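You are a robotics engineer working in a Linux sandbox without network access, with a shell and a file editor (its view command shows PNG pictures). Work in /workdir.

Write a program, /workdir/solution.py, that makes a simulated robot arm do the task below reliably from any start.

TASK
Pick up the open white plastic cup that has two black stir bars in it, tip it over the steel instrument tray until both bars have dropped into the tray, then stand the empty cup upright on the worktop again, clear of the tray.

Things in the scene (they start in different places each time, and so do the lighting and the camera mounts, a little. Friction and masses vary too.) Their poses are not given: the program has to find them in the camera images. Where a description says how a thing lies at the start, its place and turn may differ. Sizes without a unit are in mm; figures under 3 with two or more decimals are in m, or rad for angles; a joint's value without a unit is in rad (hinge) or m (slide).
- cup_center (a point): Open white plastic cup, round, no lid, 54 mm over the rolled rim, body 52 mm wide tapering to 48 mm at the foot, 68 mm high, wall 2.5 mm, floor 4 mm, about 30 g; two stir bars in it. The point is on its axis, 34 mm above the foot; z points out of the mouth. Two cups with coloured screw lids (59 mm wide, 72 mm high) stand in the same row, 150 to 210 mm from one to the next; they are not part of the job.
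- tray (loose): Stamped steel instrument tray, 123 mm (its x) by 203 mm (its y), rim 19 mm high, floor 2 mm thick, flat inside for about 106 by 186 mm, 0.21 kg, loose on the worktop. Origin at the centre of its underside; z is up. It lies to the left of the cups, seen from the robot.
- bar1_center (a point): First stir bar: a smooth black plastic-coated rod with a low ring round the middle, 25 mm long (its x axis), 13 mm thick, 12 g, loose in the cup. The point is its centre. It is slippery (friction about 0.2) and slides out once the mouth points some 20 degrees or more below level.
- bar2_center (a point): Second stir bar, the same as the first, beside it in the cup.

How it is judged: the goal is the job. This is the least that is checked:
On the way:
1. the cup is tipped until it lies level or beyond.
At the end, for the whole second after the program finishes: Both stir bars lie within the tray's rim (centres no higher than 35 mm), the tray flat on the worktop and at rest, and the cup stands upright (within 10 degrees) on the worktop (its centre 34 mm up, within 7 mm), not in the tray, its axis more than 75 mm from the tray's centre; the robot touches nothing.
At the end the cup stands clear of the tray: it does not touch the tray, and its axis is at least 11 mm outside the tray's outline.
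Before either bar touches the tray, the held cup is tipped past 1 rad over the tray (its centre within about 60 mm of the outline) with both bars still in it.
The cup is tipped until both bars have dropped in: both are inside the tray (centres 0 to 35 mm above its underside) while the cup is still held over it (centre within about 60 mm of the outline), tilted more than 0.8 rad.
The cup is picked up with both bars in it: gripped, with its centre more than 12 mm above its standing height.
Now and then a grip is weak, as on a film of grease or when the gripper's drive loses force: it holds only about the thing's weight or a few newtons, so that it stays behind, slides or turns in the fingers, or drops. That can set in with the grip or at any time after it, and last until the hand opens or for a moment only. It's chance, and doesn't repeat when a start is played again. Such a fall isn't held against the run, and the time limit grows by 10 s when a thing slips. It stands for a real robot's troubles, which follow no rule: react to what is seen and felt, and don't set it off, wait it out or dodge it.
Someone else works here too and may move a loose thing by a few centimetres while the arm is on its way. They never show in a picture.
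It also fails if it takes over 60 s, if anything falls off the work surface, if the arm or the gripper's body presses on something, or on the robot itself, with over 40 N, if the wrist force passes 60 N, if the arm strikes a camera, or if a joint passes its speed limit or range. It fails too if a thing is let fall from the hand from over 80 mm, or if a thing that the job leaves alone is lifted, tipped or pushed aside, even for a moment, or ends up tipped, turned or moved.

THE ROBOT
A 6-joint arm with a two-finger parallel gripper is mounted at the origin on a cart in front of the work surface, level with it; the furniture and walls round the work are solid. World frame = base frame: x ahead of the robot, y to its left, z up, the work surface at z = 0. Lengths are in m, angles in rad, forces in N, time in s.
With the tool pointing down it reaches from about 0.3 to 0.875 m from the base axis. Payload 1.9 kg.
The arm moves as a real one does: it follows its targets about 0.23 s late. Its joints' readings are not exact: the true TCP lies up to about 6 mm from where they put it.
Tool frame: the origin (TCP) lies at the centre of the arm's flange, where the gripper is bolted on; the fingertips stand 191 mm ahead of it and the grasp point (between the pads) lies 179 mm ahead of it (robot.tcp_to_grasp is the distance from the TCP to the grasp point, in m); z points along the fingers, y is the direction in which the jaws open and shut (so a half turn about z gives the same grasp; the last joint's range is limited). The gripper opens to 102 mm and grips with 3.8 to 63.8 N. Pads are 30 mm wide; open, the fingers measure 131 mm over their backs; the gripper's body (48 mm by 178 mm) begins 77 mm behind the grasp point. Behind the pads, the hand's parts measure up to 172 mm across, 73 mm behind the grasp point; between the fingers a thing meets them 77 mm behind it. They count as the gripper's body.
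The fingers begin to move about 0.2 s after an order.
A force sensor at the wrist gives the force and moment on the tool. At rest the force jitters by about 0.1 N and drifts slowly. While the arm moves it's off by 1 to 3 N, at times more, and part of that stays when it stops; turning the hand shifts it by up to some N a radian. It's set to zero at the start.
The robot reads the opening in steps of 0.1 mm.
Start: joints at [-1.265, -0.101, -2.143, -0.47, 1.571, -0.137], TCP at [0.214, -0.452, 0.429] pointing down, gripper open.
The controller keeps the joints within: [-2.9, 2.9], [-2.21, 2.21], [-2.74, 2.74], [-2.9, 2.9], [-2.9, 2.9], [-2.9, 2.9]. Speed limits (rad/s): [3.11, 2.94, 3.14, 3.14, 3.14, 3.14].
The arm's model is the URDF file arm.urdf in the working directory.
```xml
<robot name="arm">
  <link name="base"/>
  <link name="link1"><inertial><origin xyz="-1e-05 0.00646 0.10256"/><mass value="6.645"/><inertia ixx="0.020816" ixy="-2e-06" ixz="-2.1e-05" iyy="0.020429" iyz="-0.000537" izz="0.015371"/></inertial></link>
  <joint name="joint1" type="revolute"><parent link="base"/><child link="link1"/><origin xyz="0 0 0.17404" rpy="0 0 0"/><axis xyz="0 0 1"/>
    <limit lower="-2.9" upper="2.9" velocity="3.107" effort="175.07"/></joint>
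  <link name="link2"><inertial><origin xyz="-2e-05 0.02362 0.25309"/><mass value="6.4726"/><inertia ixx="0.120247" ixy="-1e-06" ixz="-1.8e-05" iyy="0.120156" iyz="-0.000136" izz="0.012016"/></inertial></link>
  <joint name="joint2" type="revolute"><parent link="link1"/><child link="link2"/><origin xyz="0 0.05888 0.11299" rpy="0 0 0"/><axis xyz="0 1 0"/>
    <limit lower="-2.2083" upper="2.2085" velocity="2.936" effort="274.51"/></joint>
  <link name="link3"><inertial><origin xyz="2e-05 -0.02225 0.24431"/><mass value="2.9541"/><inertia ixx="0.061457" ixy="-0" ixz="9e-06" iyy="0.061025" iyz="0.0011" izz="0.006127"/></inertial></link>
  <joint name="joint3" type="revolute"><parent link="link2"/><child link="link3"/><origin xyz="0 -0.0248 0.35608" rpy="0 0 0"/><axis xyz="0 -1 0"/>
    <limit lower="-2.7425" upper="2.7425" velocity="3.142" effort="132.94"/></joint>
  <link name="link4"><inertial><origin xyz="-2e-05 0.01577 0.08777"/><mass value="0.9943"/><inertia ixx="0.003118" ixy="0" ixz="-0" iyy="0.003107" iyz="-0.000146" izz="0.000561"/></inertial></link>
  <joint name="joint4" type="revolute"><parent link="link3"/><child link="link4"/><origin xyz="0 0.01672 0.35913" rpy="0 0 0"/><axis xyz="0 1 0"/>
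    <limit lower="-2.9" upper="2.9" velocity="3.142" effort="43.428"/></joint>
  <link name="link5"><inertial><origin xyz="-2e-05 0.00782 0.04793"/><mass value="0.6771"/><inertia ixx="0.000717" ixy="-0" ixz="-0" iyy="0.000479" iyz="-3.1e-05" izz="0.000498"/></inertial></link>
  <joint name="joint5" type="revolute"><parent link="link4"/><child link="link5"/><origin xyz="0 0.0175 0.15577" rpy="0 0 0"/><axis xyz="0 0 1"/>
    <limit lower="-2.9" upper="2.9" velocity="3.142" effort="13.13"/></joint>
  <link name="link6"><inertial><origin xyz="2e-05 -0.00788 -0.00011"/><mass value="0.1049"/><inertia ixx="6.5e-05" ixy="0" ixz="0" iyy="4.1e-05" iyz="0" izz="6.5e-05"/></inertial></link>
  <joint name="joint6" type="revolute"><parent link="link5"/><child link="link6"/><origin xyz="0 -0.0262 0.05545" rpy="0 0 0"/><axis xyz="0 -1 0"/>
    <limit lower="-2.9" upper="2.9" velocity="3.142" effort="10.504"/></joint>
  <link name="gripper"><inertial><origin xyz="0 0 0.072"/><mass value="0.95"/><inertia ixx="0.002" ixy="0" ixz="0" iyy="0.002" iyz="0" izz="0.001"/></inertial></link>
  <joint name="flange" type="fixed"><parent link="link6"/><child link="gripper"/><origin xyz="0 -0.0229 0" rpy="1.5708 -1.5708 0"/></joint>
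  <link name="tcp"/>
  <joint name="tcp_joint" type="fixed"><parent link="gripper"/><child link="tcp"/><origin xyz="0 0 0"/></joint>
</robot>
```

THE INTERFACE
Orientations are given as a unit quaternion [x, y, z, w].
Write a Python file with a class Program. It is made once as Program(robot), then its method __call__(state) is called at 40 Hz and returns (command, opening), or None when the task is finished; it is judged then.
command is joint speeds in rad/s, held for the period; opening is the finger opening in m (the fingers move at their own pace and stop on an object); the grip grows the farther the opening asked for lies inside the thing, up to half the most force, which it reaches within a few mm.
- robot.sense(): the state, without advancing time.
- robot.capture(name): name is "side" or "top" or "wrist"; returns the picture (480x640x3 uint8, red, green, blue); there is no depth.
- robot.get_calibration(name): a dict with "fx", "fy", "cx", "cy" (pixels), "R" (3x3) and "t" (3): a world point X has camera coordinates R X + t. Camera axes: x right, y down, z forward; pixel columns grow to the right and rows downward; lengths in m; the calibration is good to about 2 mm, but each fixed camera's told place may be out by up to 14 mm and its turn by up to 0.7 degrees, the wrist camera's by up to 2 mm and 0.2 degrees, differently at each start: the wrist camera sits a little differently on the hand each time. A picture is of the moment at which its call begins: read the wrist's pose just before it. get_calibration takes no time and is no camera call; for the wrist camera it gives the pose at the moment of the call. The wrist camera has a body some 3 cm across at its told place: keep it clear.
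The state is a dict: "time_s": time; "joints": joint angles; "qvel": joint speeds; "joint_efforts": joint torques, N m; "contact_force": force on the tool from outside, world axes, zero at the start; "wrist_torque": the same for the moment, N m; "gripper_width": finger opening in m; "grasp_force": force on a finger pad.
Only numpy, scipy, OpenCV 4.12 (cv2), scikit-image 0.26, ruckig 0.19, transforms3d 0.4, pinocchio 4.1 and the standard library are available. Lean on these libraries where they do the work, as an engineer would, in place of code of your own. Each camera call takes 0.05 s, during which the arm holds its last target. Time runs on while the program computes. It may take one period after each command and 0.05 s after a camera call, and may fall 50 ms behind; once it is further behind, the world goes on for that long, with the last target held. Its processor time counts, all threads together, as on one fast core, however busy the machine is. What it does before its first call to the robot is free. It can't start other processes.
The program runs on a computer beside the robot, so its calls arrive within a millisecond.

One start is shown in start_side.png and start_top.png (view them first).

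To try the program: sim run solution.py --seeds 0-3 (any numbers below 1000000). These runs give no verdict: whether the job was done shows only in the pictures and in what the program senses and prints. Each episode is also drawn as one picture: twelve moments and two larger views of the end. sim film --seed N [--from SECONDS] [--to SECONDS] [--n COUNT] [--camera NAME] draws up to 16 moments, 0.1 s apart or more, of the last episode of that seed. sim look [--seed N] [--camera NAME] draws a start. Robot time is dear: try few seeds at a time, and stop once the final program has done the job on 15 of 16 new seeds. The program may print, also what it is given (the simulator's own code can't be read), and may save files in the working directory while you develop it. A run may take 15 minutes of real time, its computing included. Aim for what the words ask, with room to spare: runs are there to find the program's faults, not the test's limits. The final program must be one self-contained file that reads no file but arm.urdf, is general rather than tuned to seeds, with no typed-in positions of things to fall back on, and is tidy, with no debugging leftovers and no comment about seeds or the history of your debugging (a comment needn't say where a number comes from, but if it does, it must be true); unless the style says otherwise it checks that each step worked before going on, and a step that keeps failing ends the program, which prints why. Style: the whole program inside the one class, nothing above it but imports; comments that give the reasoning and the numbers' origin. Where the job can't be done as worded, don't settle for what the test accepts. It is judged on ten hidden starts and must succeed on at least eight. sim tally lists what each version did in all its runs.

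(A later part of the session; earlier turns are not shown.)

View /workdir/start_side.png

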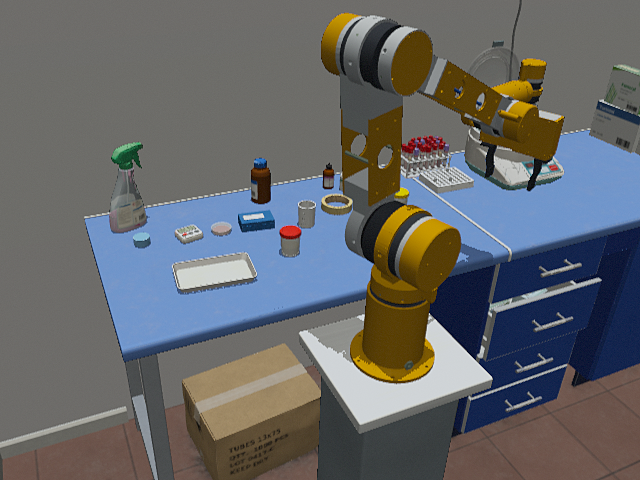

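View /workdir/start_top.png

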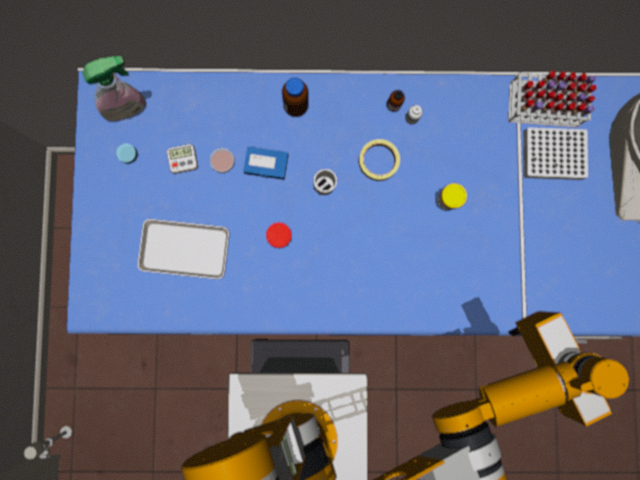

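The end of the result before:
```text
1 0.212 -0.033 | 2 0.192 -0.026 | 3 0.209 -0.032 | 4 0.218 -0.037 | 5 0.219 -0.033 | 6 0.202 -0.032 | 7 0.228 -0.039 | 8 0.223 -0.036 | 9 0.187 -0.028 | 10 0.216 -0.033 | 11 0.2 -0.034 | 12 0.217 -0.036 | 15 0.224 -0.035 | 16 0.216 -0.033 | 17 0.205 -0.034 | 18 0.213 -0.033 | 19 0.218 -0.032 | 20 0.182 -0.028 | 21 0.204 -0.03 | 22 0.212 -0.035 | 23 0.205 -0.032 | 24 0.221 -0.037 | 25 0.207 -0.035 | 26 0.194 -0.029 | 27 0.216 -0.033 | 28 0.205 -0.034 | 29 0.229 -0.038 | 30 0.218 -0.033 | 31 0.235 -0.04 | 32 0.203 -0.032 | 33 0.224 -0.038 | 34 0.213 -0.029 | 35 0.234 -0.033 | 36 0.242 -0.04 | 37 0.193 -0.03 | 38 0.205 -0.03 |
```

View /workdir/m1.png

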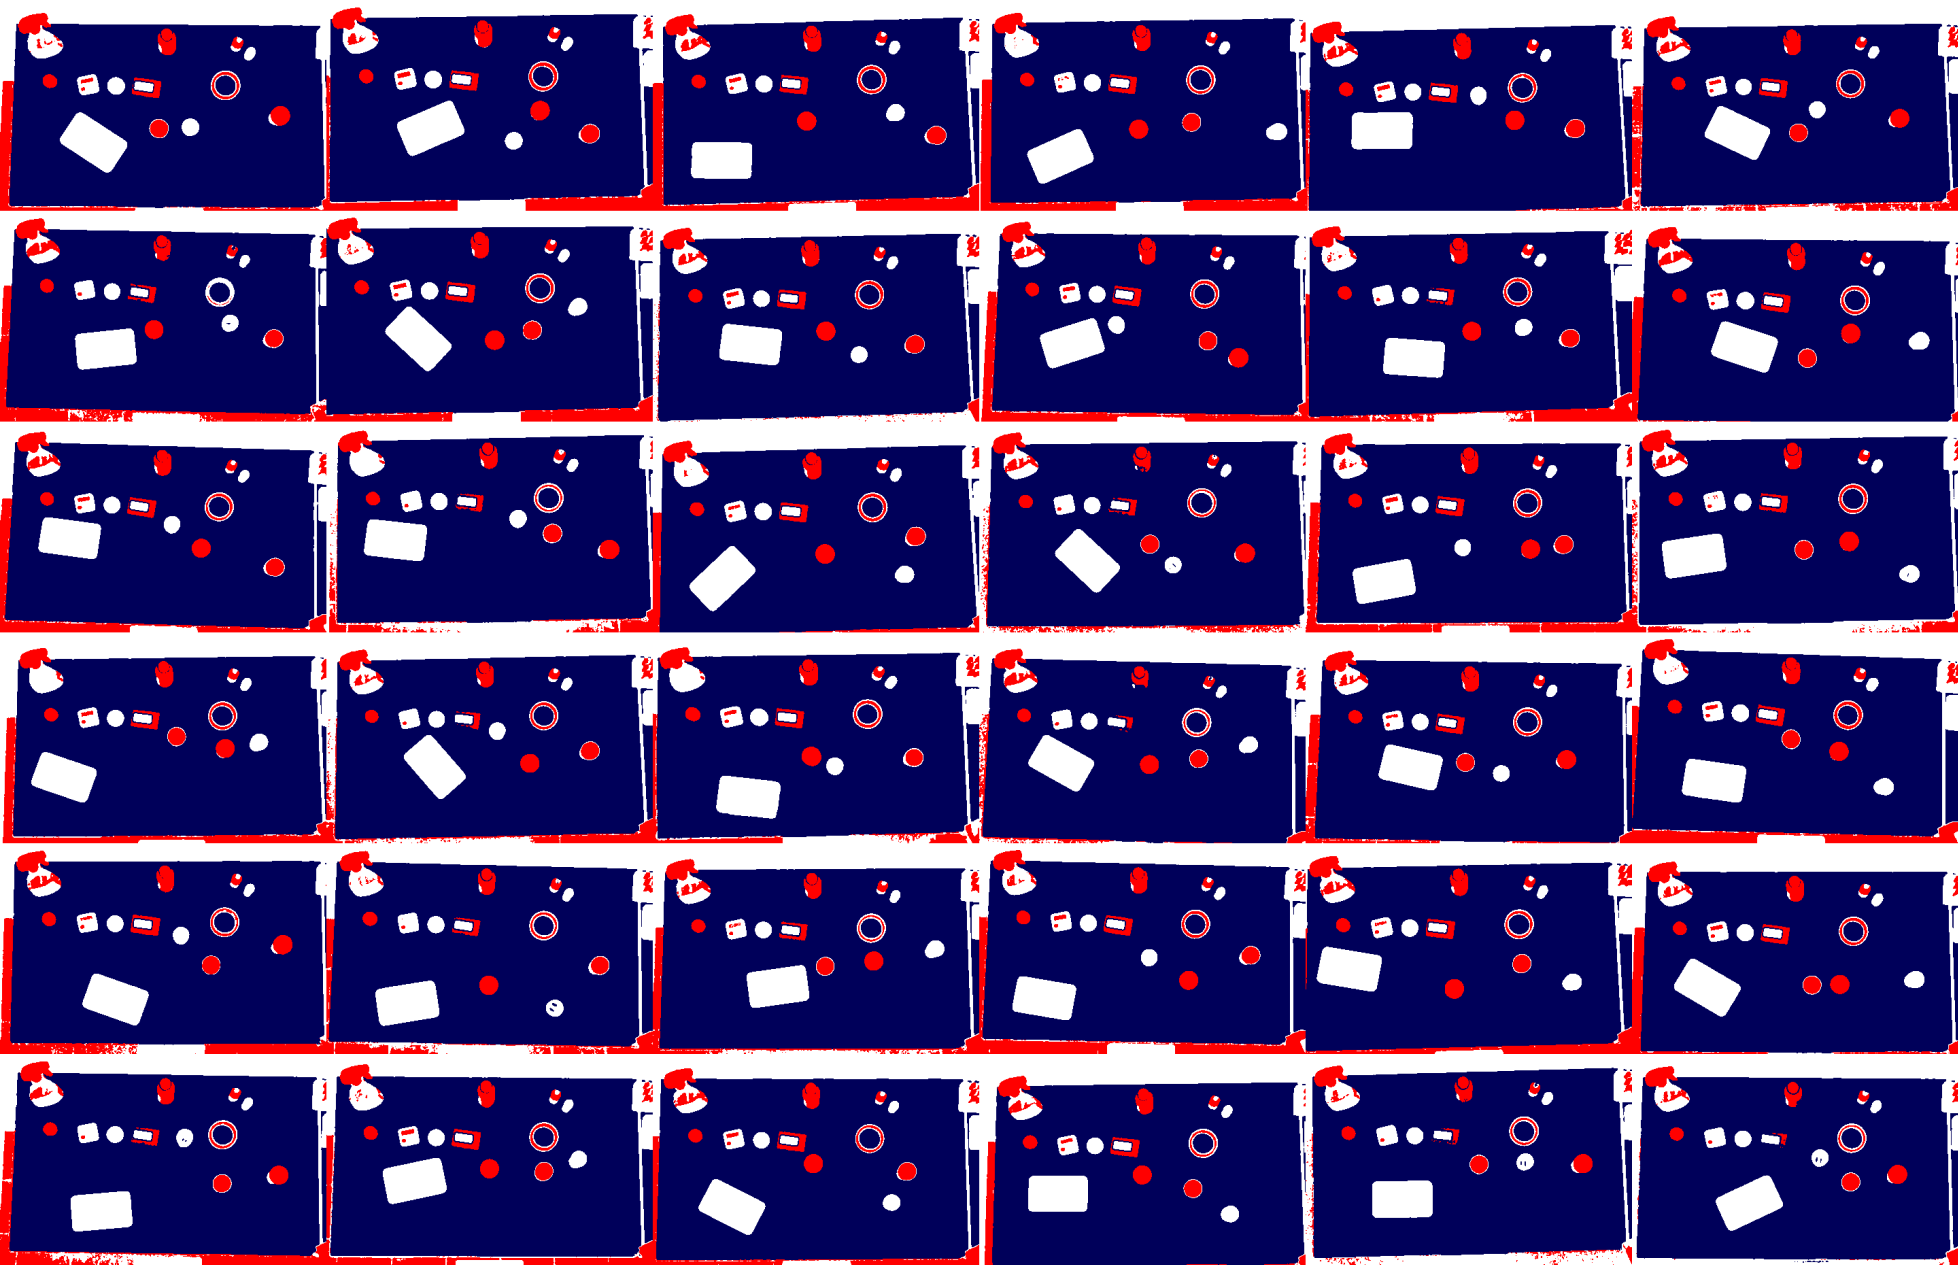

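```bash
cd /workdir; cat > proto.py <<'E'
import numpy as np, pinocchio as pin, cv2, pickle, time
from scipy import ndimage as ndi
from scipy.spatial.transform import Rotation as Rot
class Program:
    def __init__(s,robot):
        s.r=robot; s.m=pin.buildModelFromUrdf('arm.urdf'); s.d=s.m.createData(); s.f=s.m.getFrameId('tcp')
        s.st=robot.sense(); s.q=np.array(s.st['joints']); s.op=.102; s.g=s.job(); s.pics=[]; s.log=[]
    def __call__(s,st):
        s.st=st; s.log.append((dict(st),s.q.copy()))
        v=next(s.g,None)
        if v is None:
            pickle.dump((s.pics,s.log),open('d/proto_%d.pkl'%time.time(),'wb')); return None
        s.q=s.q+v*.025
        return v,s.op
    def fk(s,q):
        pin.framesForwardKinematics(s.m,s.d,q); return s.d.oMf[s.f]*pin.SE3(np.eye(3),np.array([0,0,.1794]))
    def pose(s,p,psi,a):
        R=(Rot.from_euler('z',psi)*Rot.from_euler('y',np.pi-a)*Rot.from_euler('z',np.pi)).as_matrix()
        return pin.SE3(R,np.array(p,float))
    def ik(s,T,q):
        T=T*pin.SE3(np.eye(3),np.array([0,0,-.1794]))
        for i in range(50):
            J=pin.computeFrameJacobian(s.m,s.d,q,s.f); pin.framesForwardKinematics(s.m,s.d,q)
            e=pin.log6(s.d.oMf[s.f].actInv(T)).vector
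            if np.abs(e).max()<1e-5: break
            dq=np.linalg.solve(J.T@J+1e-5*np.eye(6),J.T@e); q=q+dq/max(1,np.abs(dq).max()/.4)
        return q
    def wait(s,t):
        for i in range(int(t*40)): yield np.zeros(6)
    def jm(s,q,T):
        q0=s.q.copy();n=int(T*40)
        for i in range(1,n+1):
            u=i/n;u=u**3*(10-15*u+6*u*u); yield (q0+(q-q0)*u-s.q)*40
    def lin(s,a,b,T):
        n=int(T*40);a=np.array(a);b=np.array(b)
        for i in range(1,n+1):
            u=i/n;u=u**3*(10-15*u+6*u*u);x=a+(b-a)*u; yield (s.ik(s.pose(x[:3],x[3],x[4]),s.q)-s.q)*40
    def snap(s,tag,n='wrist'):
        c=s.r.get_calibration(n); st=s.r.sense(); im=s.r.capture(n)
        s.pics.append((tag,n,im,c,st)); return im,c
    def back(s,c,uv,z):
        R=np.array(c['R']);o=-R.T@c['t'];d=R.T@[(uv[0]-c['cx'])/c['fx'],(uv[1]-c['cy'])/c['fy'],1]
        return o+d*(z-o[2])/d[2]
    def blobs(s,im):
        f=cv2.GaussianBlur(im.astype(np.float32),(0,0),.8);t=f.sum(2)+10
        b=(f[...,2]-f[...,0])/t; g=(f[...,1]-(f[...,0]+f[...,2])/2)/t
        pale=ndi.binary_fill_holes((b<.1)&(b>-.13)&(abs(g)<.04))
        return cv2.connectedComponentsWithStats(pale.astype(np.uint8)),t
    def job(s):
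        im,c=s.snap('start','top'); (n,L,S,C),t=s.blobs(im)
        for i in range(1,n):
            p=s.back(c,C[i],.05)
            if not(.3<p[0]<.68 and abs(p[1])<.5): continue
            if 3500<S[i,4]<5500: tray=s.back(c,C[i],.019)
            if 400<S[i,4]<600 and t[L==i].min()<120 and p[1]<.13: cup=p
        print(cup,tray)
        a=np.radians(55);psi=np.arctan2(cup[1],cup[0])+np.pi/2;h=np.array([np.cos(psi),np.sin(psi),0])
        g=np.array([*cup[:2],.045]);hov=g+[0,0,.09]-h*.05
        q=s.ik(s.pose(hov,psi,a),np.array([psi-np.pi/2-.3,.3,-1.8,-.5,1.57,-1.57]));print(q)
        yield from s.jm(q,2);yield from s.wait(.6)
        im,c=s.snap('hover');s.snap('hover','top');s.snap('hover','side')
        (n,L,S,C),t=s.blobs(im)
        P=[s.back(c,C[i],.036) for i in range(n)]
        i=min((i for i in range(1,n) if S[i,4]>2000),key=lambda i:np.linalg.norm(P[i][:2]-cup[:2]));print(P[i])
        g[:2]=P[i][:2];s.op=.09
        yield from s.lin([*hov,psi,a],[*(g-h*.03+[0,0,.04]),psi,a],1);yield from s.wait(.6);s.snap('near')
        yield from s.lin([*(g-h*.03+[0,0,.04]),psi,a],[*g,psi,a],1);yield from s.wait(.6);s.snap('at')
        s.op=.035;yield from s.wait(1.2);s.snap('grip');print(s.st)
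        up=g+[0,0,.1]
        yield from s.lin([*g,psi,a],[*up,psi,a],1);s.snap('up')
        p2=np.arctan2(tray[1],tray[0])+np.radians(80);h2=np.array([np.cos(p2),np.sin(p2),0])
        t0=np.array([*tray[:2],.145])-.05*h2
        yield from s.lin([*up,psi,a],[*t0,p2,a],2);yield from s.wait(.5);s.snap('over');s.snap('over','top')
        x=[*t0,p2,a]
        for tilt,z in((30,.1),(60,.085),(90,.08),(105,.08),(112,.08),(120,.08)):
            y=[*t0[:2],z,p2,a-np.radians(tilt)];yield from s.lin(x,y,.8);yield from s.wait(.5);s.snap('t%d'%tilt);x=y
        s.snap('poured','top');s.snap('poured','side')
        yield from s.lin(x,[*t0,p2,a],2);yield from s.wait(.4);s.snap('back')
        yield from s.lin([*t0,p2,a],[*up,psi,a],2)
        yield from s.lin([*up,psi,a],[*g,psi,a],1.5);yield from s.wait(.4);s.snap('down')
        s.op=.09;yield from s.wait(.8)
        yield from s.lin([*g,psi,a],[*hov,psi,a],1);yield from s.wait(.4);s.snap('end');s.snap('end','top')
E
sim run proto.py --seeds 1-2; ls d pics | tail -50 | grep -v look
```

```text
seed 1: ran (29.2 s)
  peaks (forces smoothed over 0.04 s; joint_speed as a share of its limit): {'wrist_N': 1.28, 'joint_speed': 0.68}
  printed:
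    [ 0.42527309 -0.0658323   0.05      ] [0.47436613 0.21116634 0.019     ]
    [-0.79674944  0.15491327 -2.13062741 -0.00648654  2.28562436 -2.48837393]
    [ 0.43451151 -0.08363843  0.036     ]
    {'time_s': 7.3, 'joints': array([-0.72544135,  0.3900516 , -2.22851682, -0.3904294 ,  2.33067403,
           -2.41365334]), 'qvel': array([ 5.61860671e-05, -6.88676573e-04, -5.36171476e-04,  7.24409634e-04,
            2.13518246e-05, -1.37806663e-04]), 'joint_efforts': array([  2.58242945, -21.90877847,   9.65927238,  -3.76037124,
             0.79060409,   0.16691957]), 'contact_force': array([-2.27491   ,  2.14114011,  1.2864261 ]), 'wrist_torque': array([-0.72848802,  0.04033373,  0.01784536]), 'grasp_force': 31.743341567989773, 'gripper_width': 0.050727}
seed 2: ran (29.2 s)
  peaks (forces smoothed over 0.04 s; joint_speed as a share of its limit): {'wrist_N': 1.17, 'joint_speed': 0.62}; upsets: ['tray was moved 19 mm at 10.0 s']
  printed:
    [ 0.54256916 -0.26071796  0.05      ] [0.40085682 0.33865022 0.019     ]
    [-0.92903731  0.52336793 -1.68208374 -0.05068018  2.38353437 -2.30915128]
    [ 0.53107338 -0.26329158  0.036     ]
    {'time_s': 7.3, 'joints': array([-0.87472465,  0.66190908, -1.822579  , -0.38046412,  2.41238505,
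           -2.24110943]), 'qvel': array([-0.00014251,  0.00020687,  0.00017429,  0.00136624,  0.00052641,
           -0.00048163]), 'joint_efforts': array([  2.65485146, -32.0544587 ,  11.94830614,  -4.17351964,
             0.89075142,   0.16508933]), 'contact_force': array([-1.3471411 ,  0.58703294,  0.21103614]), 'wrist_torque': array([-0.73018323,  0.31760427, -0.0239492 ]), 'grasp_force': 31.60320307275223, 'gripper_width': 0.049839}
seed 1 drawn, picture: /workdir/pics/film_3_1.png
seed 2 drawn, picture: /workdir/pics/film_3_2.png
2 run
d:
probe0.pkl
proto_1799221930.pkl
proto_1799221933.pkl

pics:
film_3_1.png
film_3_2.png
```

```bash
cd /workdir; cat > mont.py <<'E'
import pickle,sys,cv2,numpy as np
def mont(pics,fn,cols=4,sc=.75):
    o=[]
    for tag,n,im,c,st in pics:
        im=im[...,::-1].copy();cv2.putText(im,'%s %.1f w%.1f'%(tag,st['time_s'],st['gripper_width']*1e3),(5,470),0,.8,(255,255,255),2);o.append(cv2.resize(im,None,fx=sc,fy=sc,interpolation=cv2.INTER_AREA))
    while len(o)%cols:o.append(o[0]*0)
    cv2.imwrite(fn,np.vstack([np.hstack(o[i:i+cols]) for i in range(0,len(o),cols)]))
if __name__=='__main__': mont(pickle.load(open(sys.argv[1],'rb'))[0][1:],sys.argv[2])
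E
python mont.py d/proto_1799221930.pkl m1.png;python mont.py d/proto_1799221933.pkl m2.png
```

View /workdir/m1.png

View /workdir/pics/film_3_2.png

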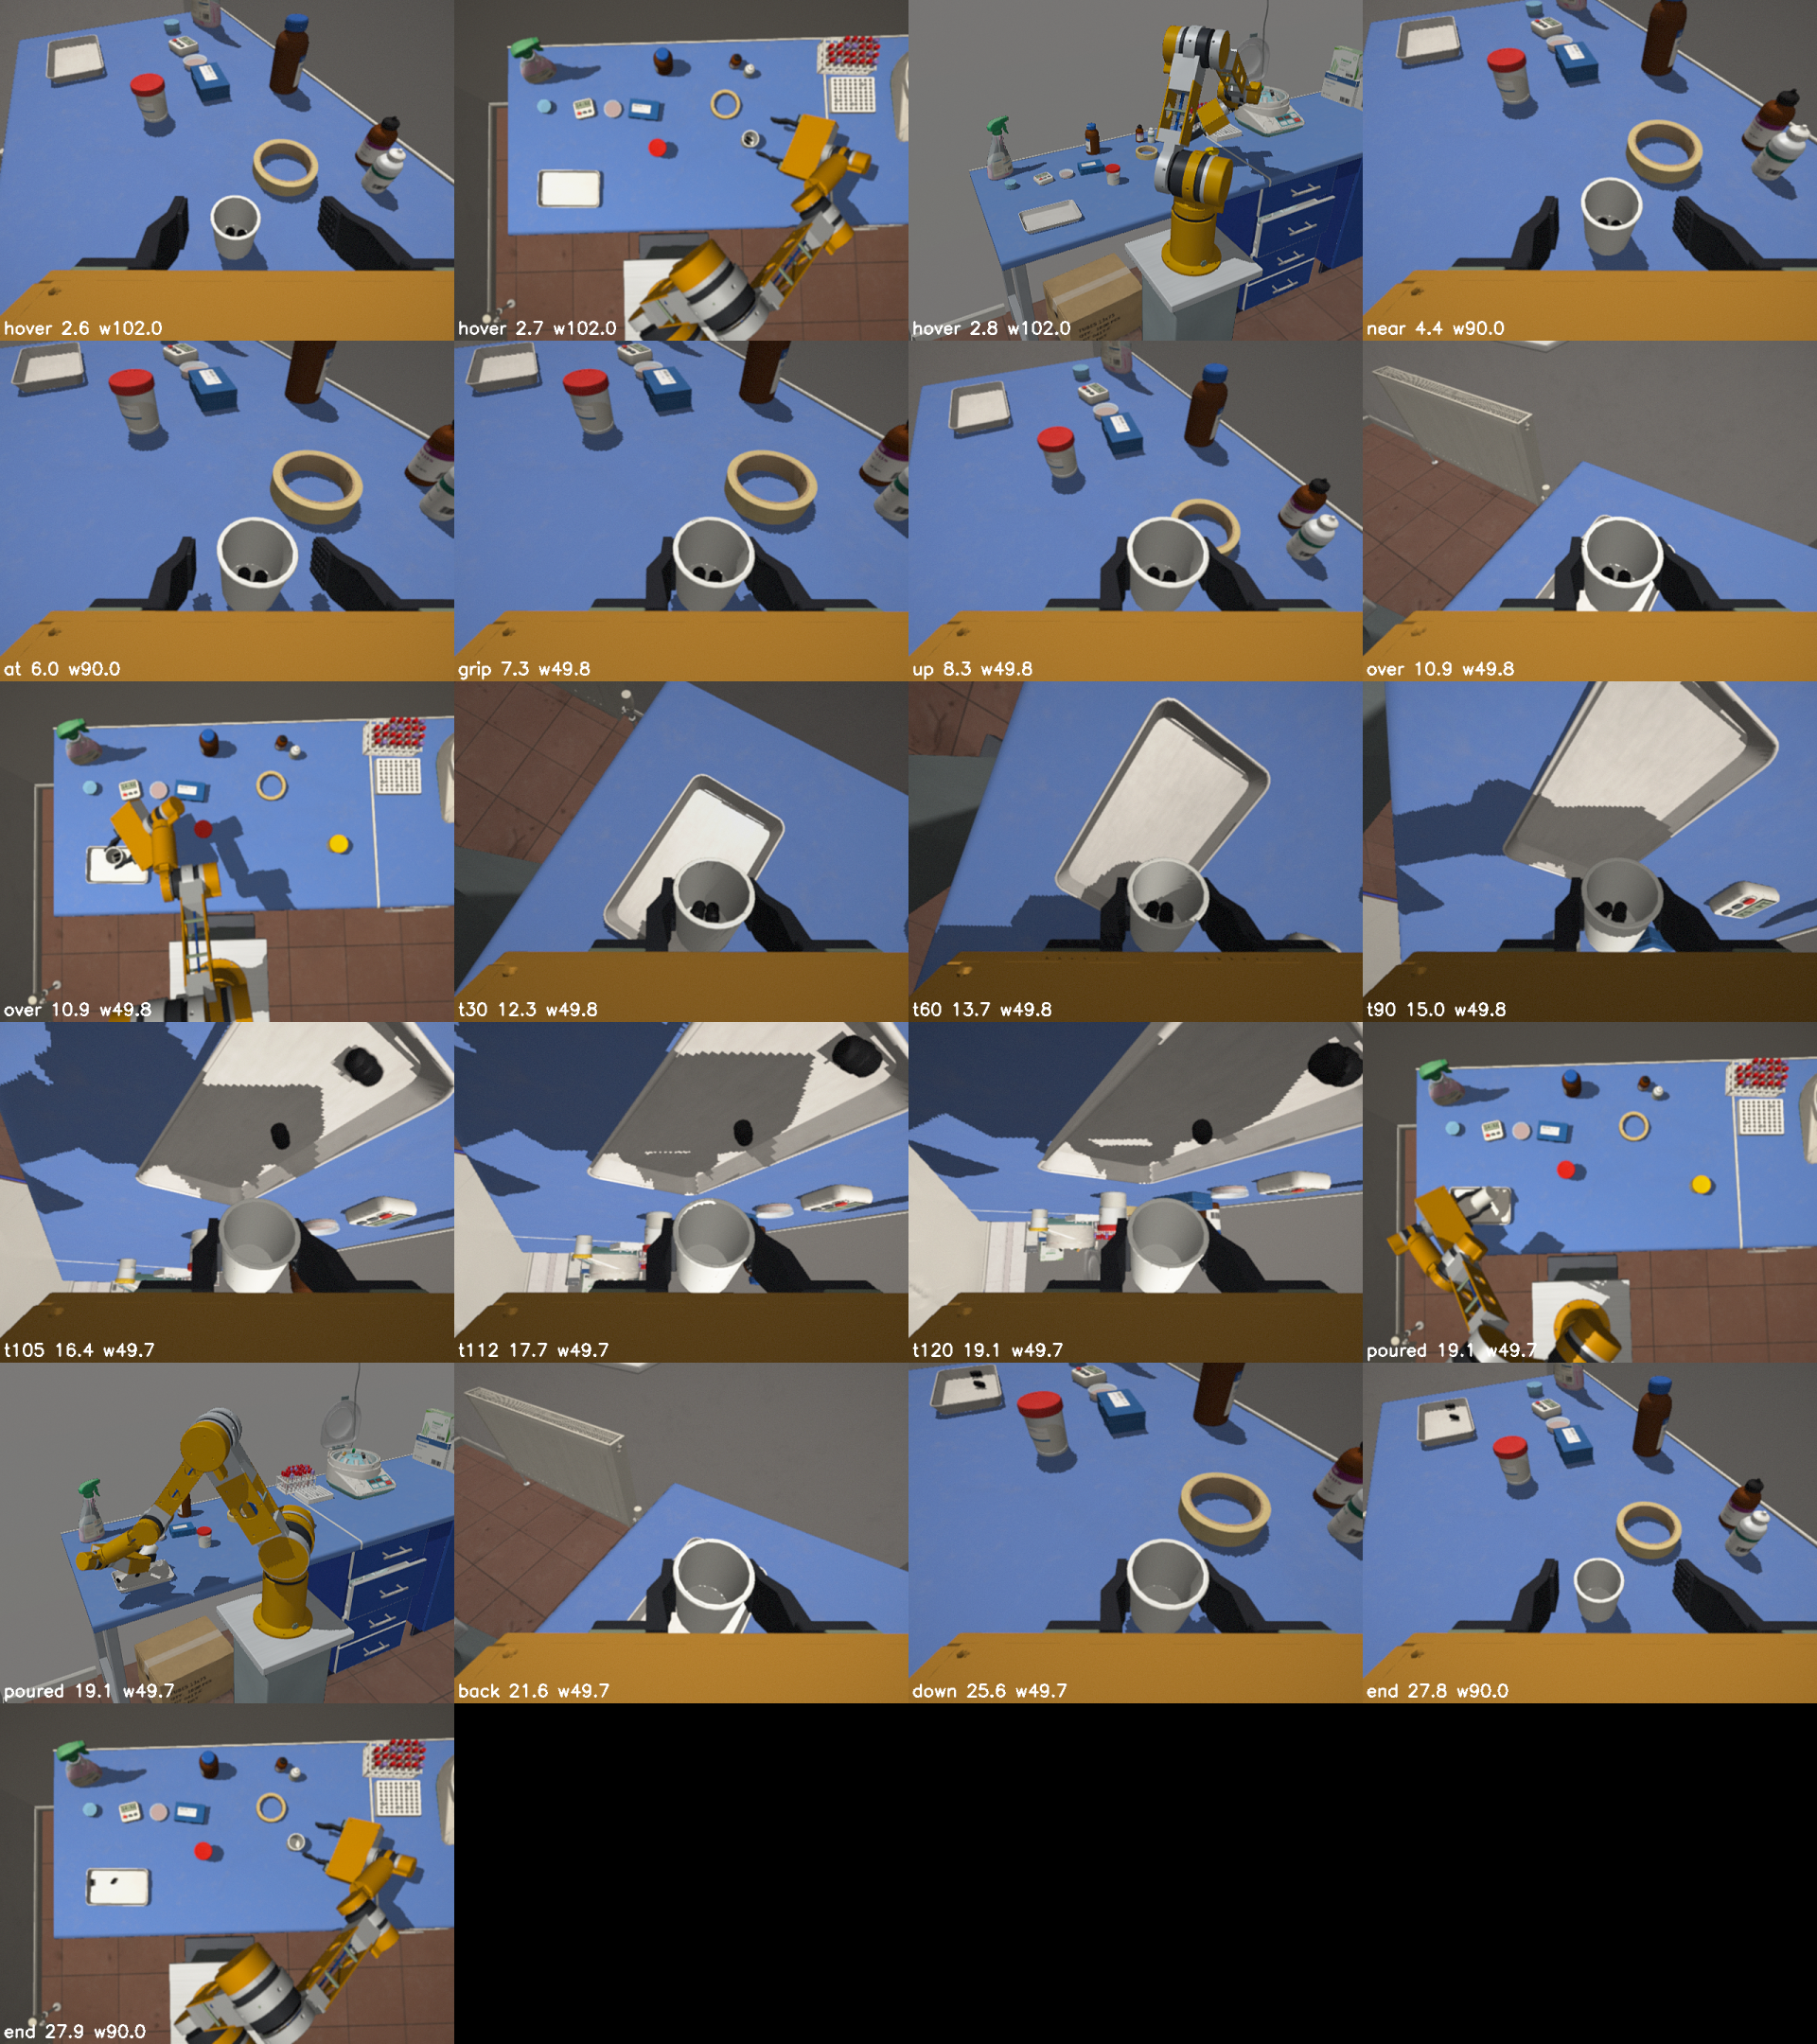

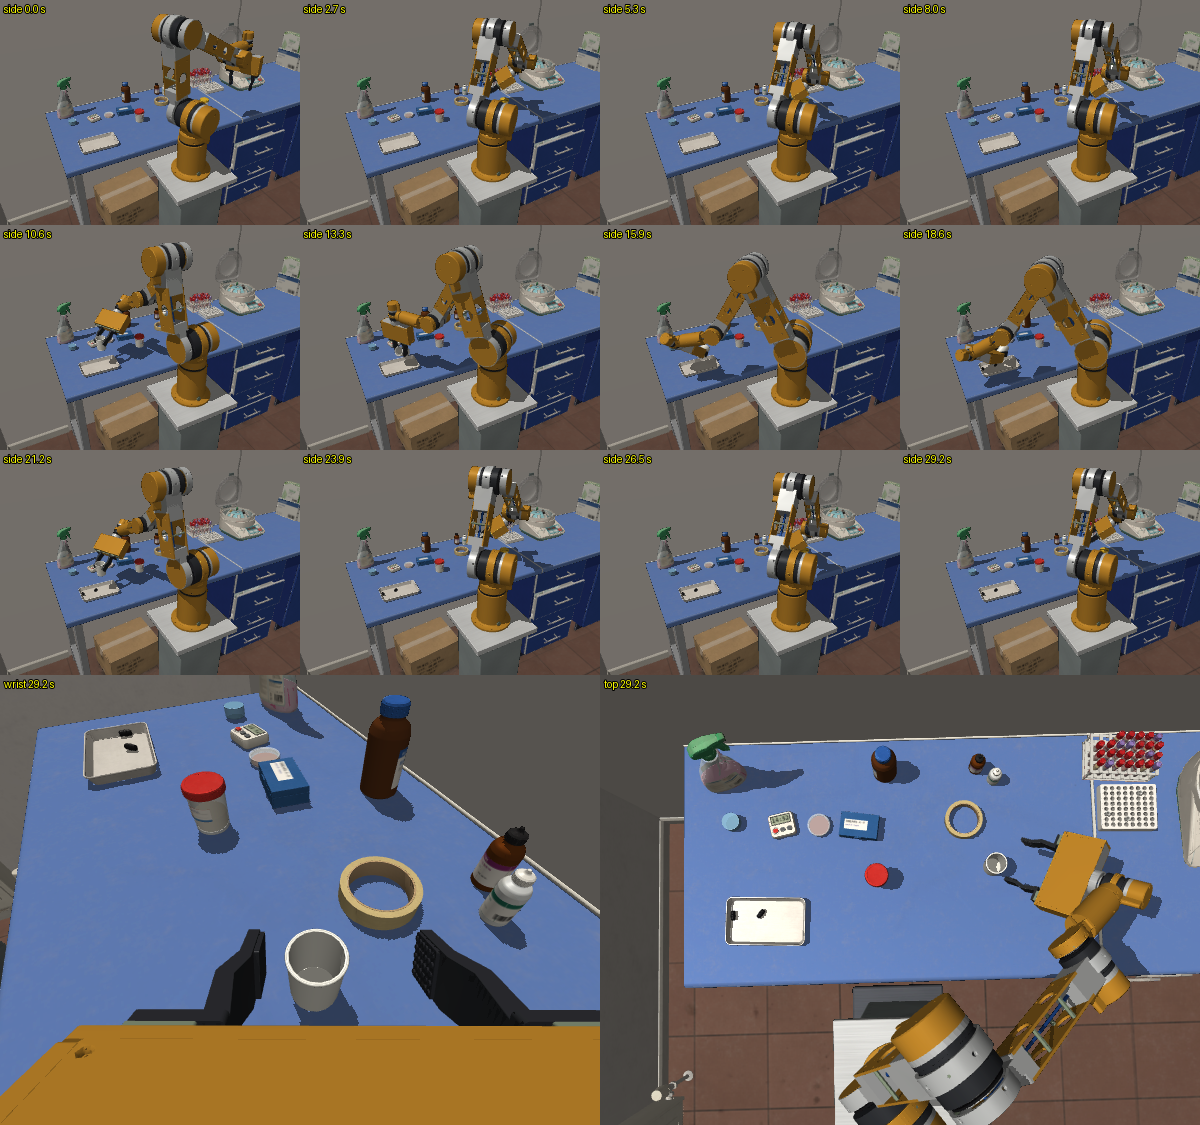

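```bash
cd /workdir; cat > an.py <<'E'
import pickle,numpy as np,cv2
np.set_printoptions(precision=4,suppress=True,linewidth=200)
P,L=pickle.load(open('d/proto_1799221933.pkl','rb'))
for st,q in L[::12]:
    print('%.2f'%st['time_s'],(st['joints']-q).round(4),st['contact_force'].round(1),round(st['grasp_force'],1),st['gripper_width'])
P2,_=pickle.load(open('d/proto_1799221930.pkl','rb'))
z=[cv2.resize(p[2][200:400,270:470,::-1],None,fx=2,fy=2,interpolation=cv2.INTER_CUBIC) for PP in (P,P2) for p in PP if p[1]=='wrist' and p[0] in('hover','grip','over','t30','t60','t90','t105','t120')]
cv2.imwrite('m1.png',np.vstack([np.hstack(z[i:i+4]) for i in range(0,16,4)]))
E
python an.py
```

View /workdir/m1.png

```text
0.00 [0. 0. 0. 0. 0. 0.] [0. 0. 0.] 0.0 0.102009
0.35 [-0.0119 -0.0068 -0.0002 -0.0121 -0.0168  0.0541] [-0.3 -0.   0.5] 0.0 0.102009
0.65 [-0.0494 -0.0278 -0.001  -0.0485 -0.073   0.239 ] [-0.1  0.  -0.7] 0.0 0.102009
0.95 [-0.0854 -0.0475 -0.0019 -0.0841 -0.1278  0.4193] [0.9 0.6 0.2] 0.0 0.102009
1.25 [-0.0953 -0.0527 -0.0022 -0.0947 -0.1443  0.4739] [0.7 2.2 0.6] 0.0 0.102009
1.55 [-0.0732 -0.0405 -0.0018 -0.0739 -0.1126  0.3696] [-0.6  3.5  1.2] 0.0 0.102009
1.85 [-0.0322 -0.0181 -0.0009 -0.0341 -0.0515  0.1687] [-1.1  3.2  3.1] 0.0 0.102009
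2.15 [-0.0042 -0.0028 -0.0001 -0.0061 -0.0081  0.0261] [-2.1  2.9  1.1] 0.0 0.102009
2.45 [-0.0009 -0.0006  0.0001 -0.0012 -0.0008  0.0022] [-2.3  2.2  1.4] 0.0 0.102009
2.90 [-0.0003 -0.0012  0.0004  0.0009 -0.0001 -0.0002] [-2.4  2.2  1.2] 0.0 0.102009
3.20 [-0.0051 -0.0331  0.0091  0.043  -0.0031 -0.0055] [-1.9  2.2  1.4] 0.0 0.090243
3.50 [-0.0073 -0.0509  0.0075  0.0634 -0.0048 -0.0077] [-2.6  2.4  1.2] 0.0 0.090021
3.80 [-0.0022 -0.0152  0.0016  0.0199 -0.0016 -0.0025] [-1.9  2.3  1.2] 0.0 0.090021
4.10 [-0.0003 -0.0023  0.0003  0.0013 -0.0001 -0.0003] [-2.4  2.4  1.3] 0.0 0.090021
4.40 [-0.0001 -0.0005  0.0001 -0.0005 -0.     -0.    ] [-2.4  2.3  1.5] 0.0 0.090021
4.75 [-0.0071 -0.0117  0.0119  0.0269 -0.0044 -0.0071] [-2.2  2.3  1.7] 0.0 0.090021
5.05 [-0.0187 -0.0345  0.0279  0.0745 -0.0116 -0.0196] [-2.8  2.   1.5] 0.0 0.090021
5.35 [-0.0102 -0.0207  0.0138  0.0442 -0.0068 -0.0118] [-2.4  1.7  1.3] 0.0 0.090021
5.65 [-0.0012 -0.0025  0.0017  0.0047 -0.0008 -0.0014] [-2.3  2.2  1.3] 0.0 0.090021
5.95 [-0.0003 -0.0007  0.0003 -0.0002 -0.0001 -0.0001] [-2.5  2.2  1.4] 0.0 0.090021
6.30 [-0.     -0.0001  0.0001 -0.0006  0.     -0.    ] [-2.5  2.1  1.6] 0.1 0.090021
6.60 [-0.     -0.      0.     -0.0006  0.      0.    ] [-2.2  2.2  1.4] 31.7 0.050727
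6.90 [ 0.     -0.      0.     -0.0006 -0.      0.    ] [-2.3  2.2  1.4] 31.7 0.050727
7.20 [ 0.     -0.      0.     -0.0006  0.      0.    ] [-2.3  2.1  1.4] 31.7 0.050727
7.55 [-0.      0.0176 -0.0012 -0.0195 -0.     -0.    ] [-2.4  2.2  0.8] 31.8 0.050727
7.85 [-0.      0.0943 -0.0175 -0.1085 -0.     -0.    ] [-2.9  2.8  0.1] 31.8 0.050727
8.15 [-0.      0.0738 -0.0274 -0.1036 -0.      0.    ] [-1.9  1.6  0.9] 31.8 0.050727
8.50 [-0.0006  0.0067 -0.004  -0.0137 -0.0001 -0.0002] [-2.1  2.2  0.9] 31.8 0.050727
8.80 [-0.0252  0.0041  0.0055  0.007  -0.0041 -0.0071] [-2.3  1.8  0.6] 31.9 0.049395
9.10 [-0.0734  0.0003  0.0109  0.0268 -0.0125 -0.0233] [-2.5  1.3  0.6] 31.9 0.049395
9.40 [-0.1102 -0.0187 -0.0009  0.0436 -0.0192 -0.0393] [-2.7  2.2  0.1] 31.9 0.049395
9.70 [-0.1083 -0.0371 -0.0246  0.0423 -0.0178 -0.0407] [-1.7  1.7  1.3] 31.9 0.049395
10.00 [-0.0687 -0.0335 -0.0298  0.0234 -0.0103 -0.0258] [-1.5  2.7  0.6] 31.9 0.049395
10.30 [-0.0215 -0.0123 -0.0123  0.0063 -0.0031 -0.0082] [-1.2  1.7  0.9] 31.9 0.049395
10.60 [-0.0032 -0.0018 -0.0015  0.0002 -0.0004 -0.0009] [-1.9  2.   0.7] 31.9 0.049395
10.90 [-0.0008 -0.0004 -0.0002 -0.0005 -0.     -0.0001] [-2.   2.   0.9] 31.9 0.049395
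11.30 [-0.0323  0.0064  0.0603  0.1744  0.0894 -0.1069] [-2.4  2.2  0.9] 31.9 0.049395
11.60 [-0.0764 -0.0245  0.0599  0.2328  0.1871 -0.1471] [-3.3  2.8  0.8] 31.9 0.049395
11.90 [-0.0145 -0.0062  0.0102  0.0437  0.0424 -0.029 ] [-2.8  4.2  1.1] 31.9 0.049395
12.20 [-0.0021 -0.001   0.0015  0.0033  0.004  -0.0025] [-2.6  3.9  0.5] 31.9 0.049395
12.55 [-0.0213 -0.0017  0.0056  0.0287  0.0473 -0.0273] [-2.5  3.8  0.8] 31.9 0.049395
12.85 [-0.103  -0.0239  0.0052  0.0802  0.2232 -0.1091] [-2.5  4.   0.3] 31.9 0.049395
13.15 [-0.0403 -0.0143 -0.0048  0.019   0.0962 -0.0441] [-3.2  5.8 -0.1] 31.9 0.049395
13.45 [-0.0035 -0.0014 -0.0013  0.0011  0.0097 -0.0044] [-3.   4.8 -0.6] 31.9 0.049395
13.80 [-0.0047 -0.0014 -0.0008 -0.0003  0.0089 -0.0039] [-2.9  5.1 -0.9] 31.9 0.049395
14.10 [-0.0847 -0.0337 -0.0234 -0.0244  0.1886 -0.087 ] [-2.9  4.9 -0.6] 31.9 0.049395
14.40 [-0.0629 -0.035  -0.0312 -0.0618  0.1601 -0.086 ] [-3.   5.9 -1.5] 31.9 0.049395
14.70 [-0.0056 -0.0032 -0.004  -0.0111  0.0209 -0.0115] [-2.9  5.7 -2.6] 31.9 0.049395
15.00 [-0.0015 -0.0009 -0.0004 -0.0019  0.0018 -0.0009] [-3.   5.5 -2.5] 31.9 0.049395
15.35 [-0.021  -0.0125 -0.0152 -0.038   0.0553 -0.036 ] [-2.8  5.3 -2.5] 31.9 0.049395
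15.65 [-0.032  -0.0217 -0.0334 -0.0911  0.096  -0.0763] [-3.3  5.7 -3.2] 31.9 0.049395
15.95 [-0.0049 -0.0035 -0.0072 -0.0217  0.0201 -0.0174] [-3.1  5.5 -3.4] 31.9 0.049395
16.25 [-0.001  -0.0008 -0.0007 -0.0026  0.0017 -0.0015] [-3.1  5.5 -3.4] 31.9 0.049395
16.60 [-0.0033 -0.0025 -0.0045 -0.0132  0.0099 -0.0096] [-3.1  5.5 -3.3] 31.9 0.049395
16.90 [-0.0129 -0.0107 -0.0221 -0.0633  0.0431 -0.0468] [-2.8  5.3 -3.4] 31.9 0.049395
17.20 [-0.0044 -0.0039 -0.0096 -0.0289  0.0176 -0.0209] [-3.   5.7 -3.9] 31.9 0.049395
17.50 [-0.0005 -0.0006 -0.001  -0.0034  0.0017 -0.002 ] [-2.9  5.4 -3.8] 31.9 0.049395
17.85 [-0.0006 -0.0006 -0.0011 -0.0038  0.0018 -0.0023] [-2.9  5.5 -3.7] 31.9 0.049395
18.15 [-0.0104 -0.0113 -0.0278 -0.0773  0.0381 -0.0542] [-2.9  5.4 -3.7] 31.9 0.049395
18.45 [-0.0075 -0.0106 -0.0285 -0.0777  0.0316 -0.0537] [-3.3  5.5 -4. ] 31.9 0.049395
18.75 [-0.0007 -0.0011 -0.0035 -0.0106  0.004  -0.007 ] [-2.9  5.1 -4. ] 31.9 0.049395
19.05 [-0.0002 -0.0003 -0.0004 -0.0015  0.0003 -0.0006] [-2.8  5.2 -4.2] 31.9 0.049395
19.50 [ 0.0095  0.0176  0.0338  0.0824 -0.0347  0.0594] [-2.9  5.4 -4.1] 31.9 0.049395
19.80 [ 0.0549  0.0653  0.0884  0.227  -0.1741  0.1859] [-2.3  5.  -4.1] 31.9 0.049395
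20.10 [ 0.1423  0.1076  0.0737  0.1297 -0.3527  0.2058] [-3.6  6.5 -3.2] 31.9 0.049395
20.40 [ 0.1868  0.0639  0.0108 -0.0831 -0.4156  0.1992] [-3.4  5.  -0.6] 31.9 0.049395
20.70 [ 0.1208 -0.0054 -0.0566 -0.2299 -0.2939  0.1983] [-1.6  3.6  1.2] 31.9 0.049395
21.00 [ 0.0417 -0.0218 -0.0551 -0.1687 -0.1179  0.1212] [-2.3  2.9  0.8] 31.9 0.049395
21.30 [ 0.0062 -0.0042 -0.0104 -0.0305 -0.0184  0.0205] [-2.1  2.1  0.8] 31.9 0.049395
21.60 [ 0.0014 -0.0009 -0.0013 -0.0036 -0.0018  0.0018] [-2.3  2.   0.9] 31.9 0.049395
21.95 [ 0.0129  0.0074  0.0073 -0.0039  0.0015  0.0042] [-2.2  2.3  0.8] 31.9 0.049395
22.25 [ 0.0565  0.0277  0.0253 -0.0175  0.0081  0.0195] [-1.2  2.6  1.1] 31.9 0.049395
22.55 [ 0.1007  0.0362  0.0265 -0.038   0.016   0.0372] [-1.9  2.4  0.7] 31.9 0.049395
22.85 [ 0.1141  0.0216  0.007  -0.0463  0.0199  0.0418] [-1.5  2.8  1.1] 31.9 0.049395
23.15 [ 0.0853  0.0021 -0.0106 -0.0337  0.0152  0.0292] [-2.3  1.8  0.5] 31.9 0.049395
23.45 [ 0.0356 -0.004  -0.0093 -0.0143  0.0065  0.0118] [-2.7  2.2  1.3] 31.9 0.049395
23.75 [ 0.0057 -0.0014 -0.0013 -0.0017  0.001   0.0017] [-2.3  2.1  1. ] 31.9 0.049395
24.05 [ 0.0013 -0.0224  0.0115  0.0321  0.0001  0.0001] [-2.2  2.4  1.4] 31.9 0.049395
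24.35 [ 0.0003 -0.058   0.0197  0.0766 -0.      0.    ] [-2.1  1.2  1.3] 31.9 0.049395
24.65 [ 0.0001 -0.0698  0.0139  0.0843 -0.     -0.    ] [-2.4  3.   0.6] 31.9 0.049395
24.95 [ 0.0001 -0.0384  0.0043  0.0452 -0.     -0.    ] [-2.1  2.5  0.4] 31.9 0.049395
25.25 [ 0.     -0.0062  0.0007  0.0067 -0.      0.    ] [-2.2  2.3  1.1] 31.9 0.049395
25.55 [ 0.     -0.0014  0.0002 -0.     -0.     -0.    ] [-2.2  2.2  0.9] 31.9 0.049395
25.90 [ 0.     -0.0003  0.0001 -0.0005  0.     -0.    ] [-2.1  2.4  1.5] 0.0 0.067932
26.20 [ 0.     -0.0001  0.0001 -0.0005  0.     -0.    ] [-2.3  2.4  1.5] 0.1 0.08991
26.50 [ 0.0006  0.0024 -0.0004 -0.0039  0.0004  0.0007] [-2.3  2.3  1.5] 0.1 0.090021
26.80 [ 0.0176  0.0672 -0.0184 -0.0941  0.0106  0.0183] [-2.7  2.2  1. ] 0.0 0.090021
27.10 [ 0.0258  0.0814 -0.0402 -0.1398  0.0164  0.0267] [-2.8  2.   1.4] 0.0 0.090021
27.40 [ 0.0074  0.02   -0.0152 -0.0461  0.0055  0.0086] [-2.2  2.4  1.9] 0.0 0.090021
27.70 [ 0.0008  0.0028 -0.002  -0.0051  0.0005  0.0008] [-2.1  2.2  1.4] 0.0 0.090021
```

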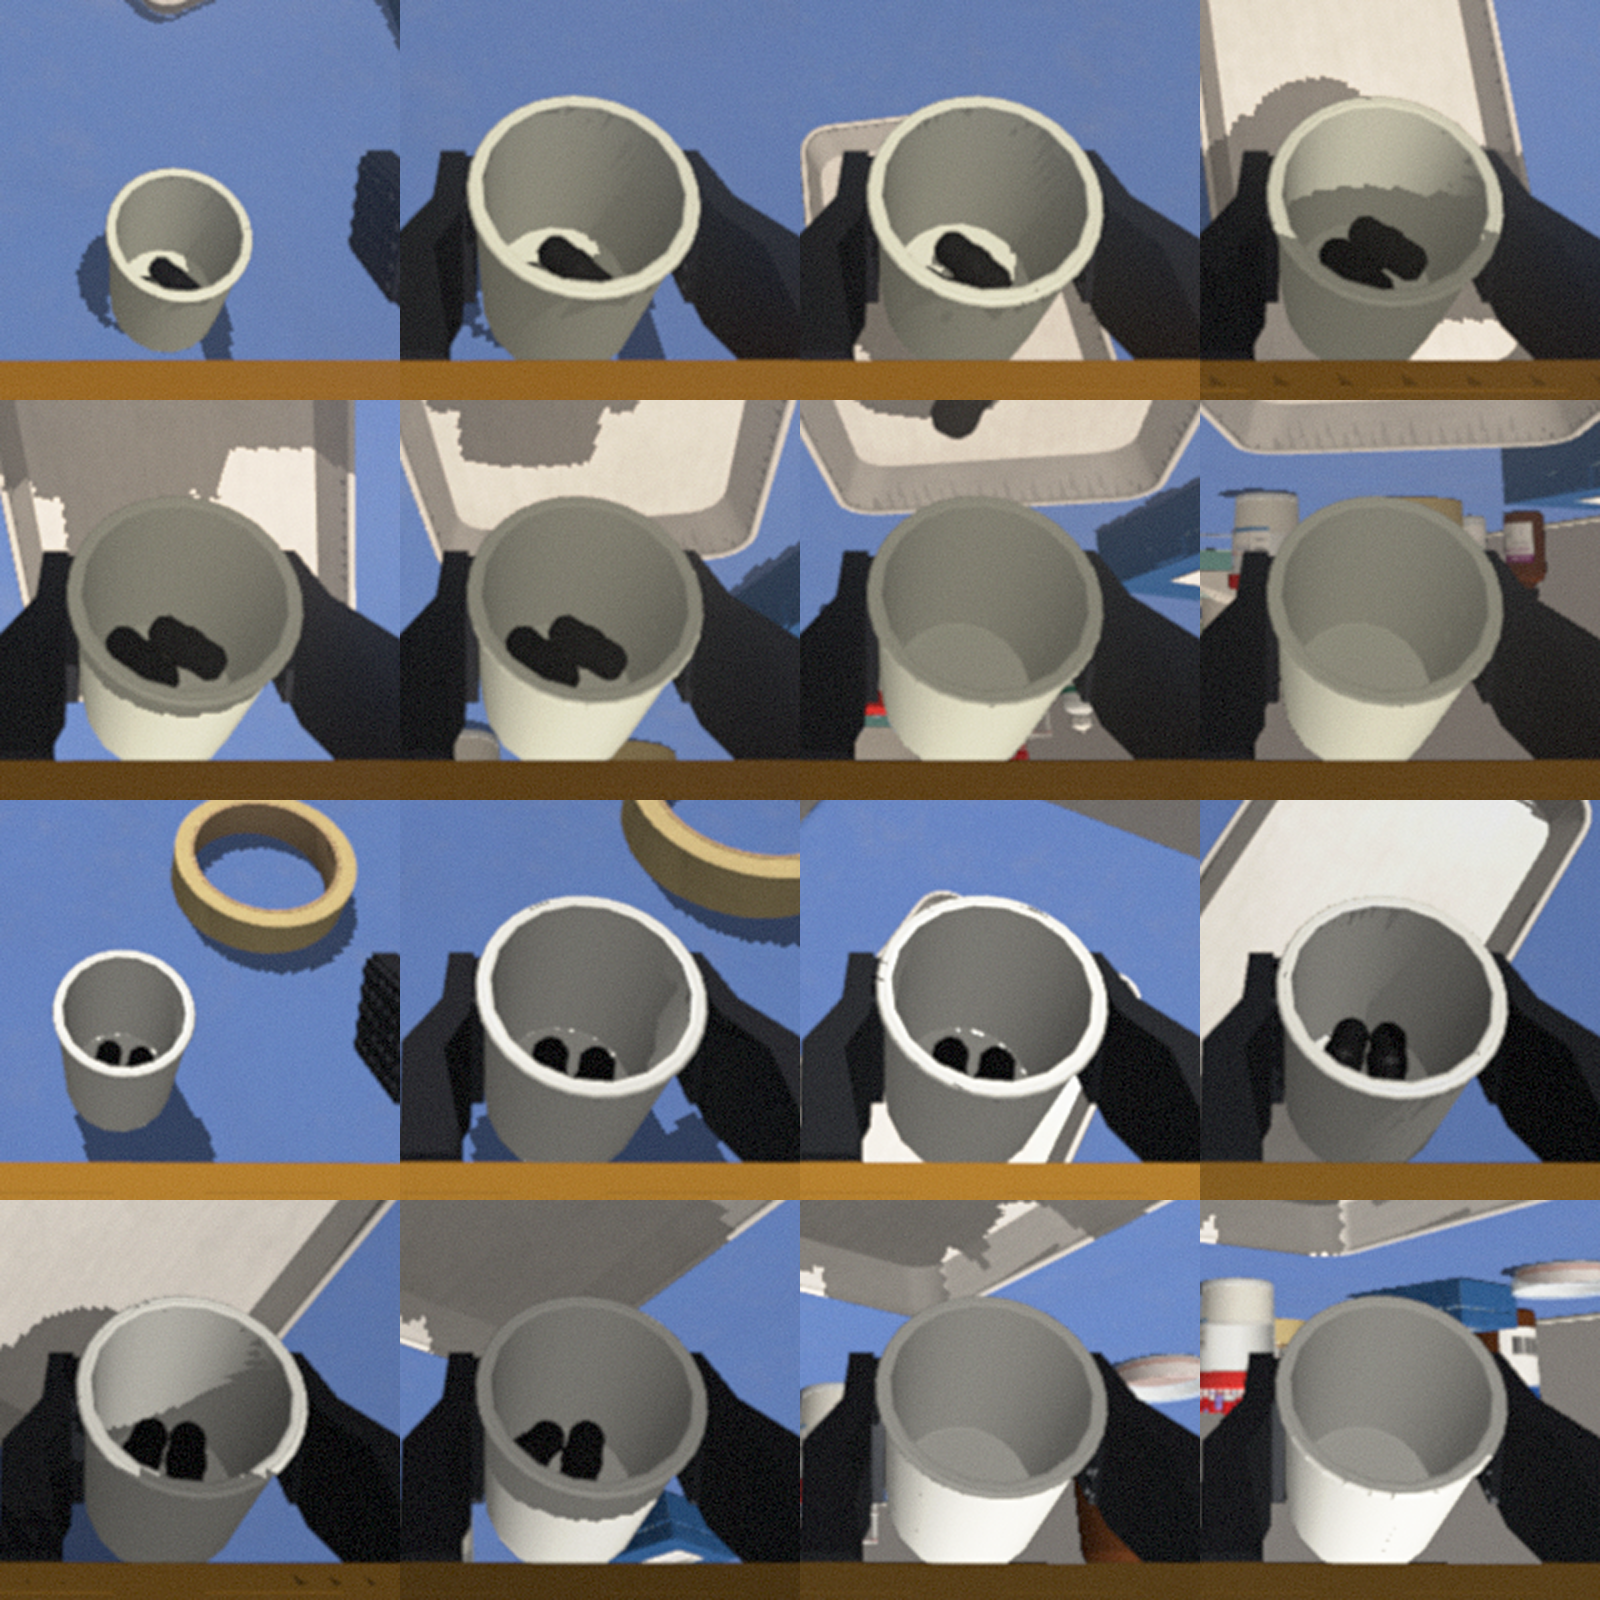

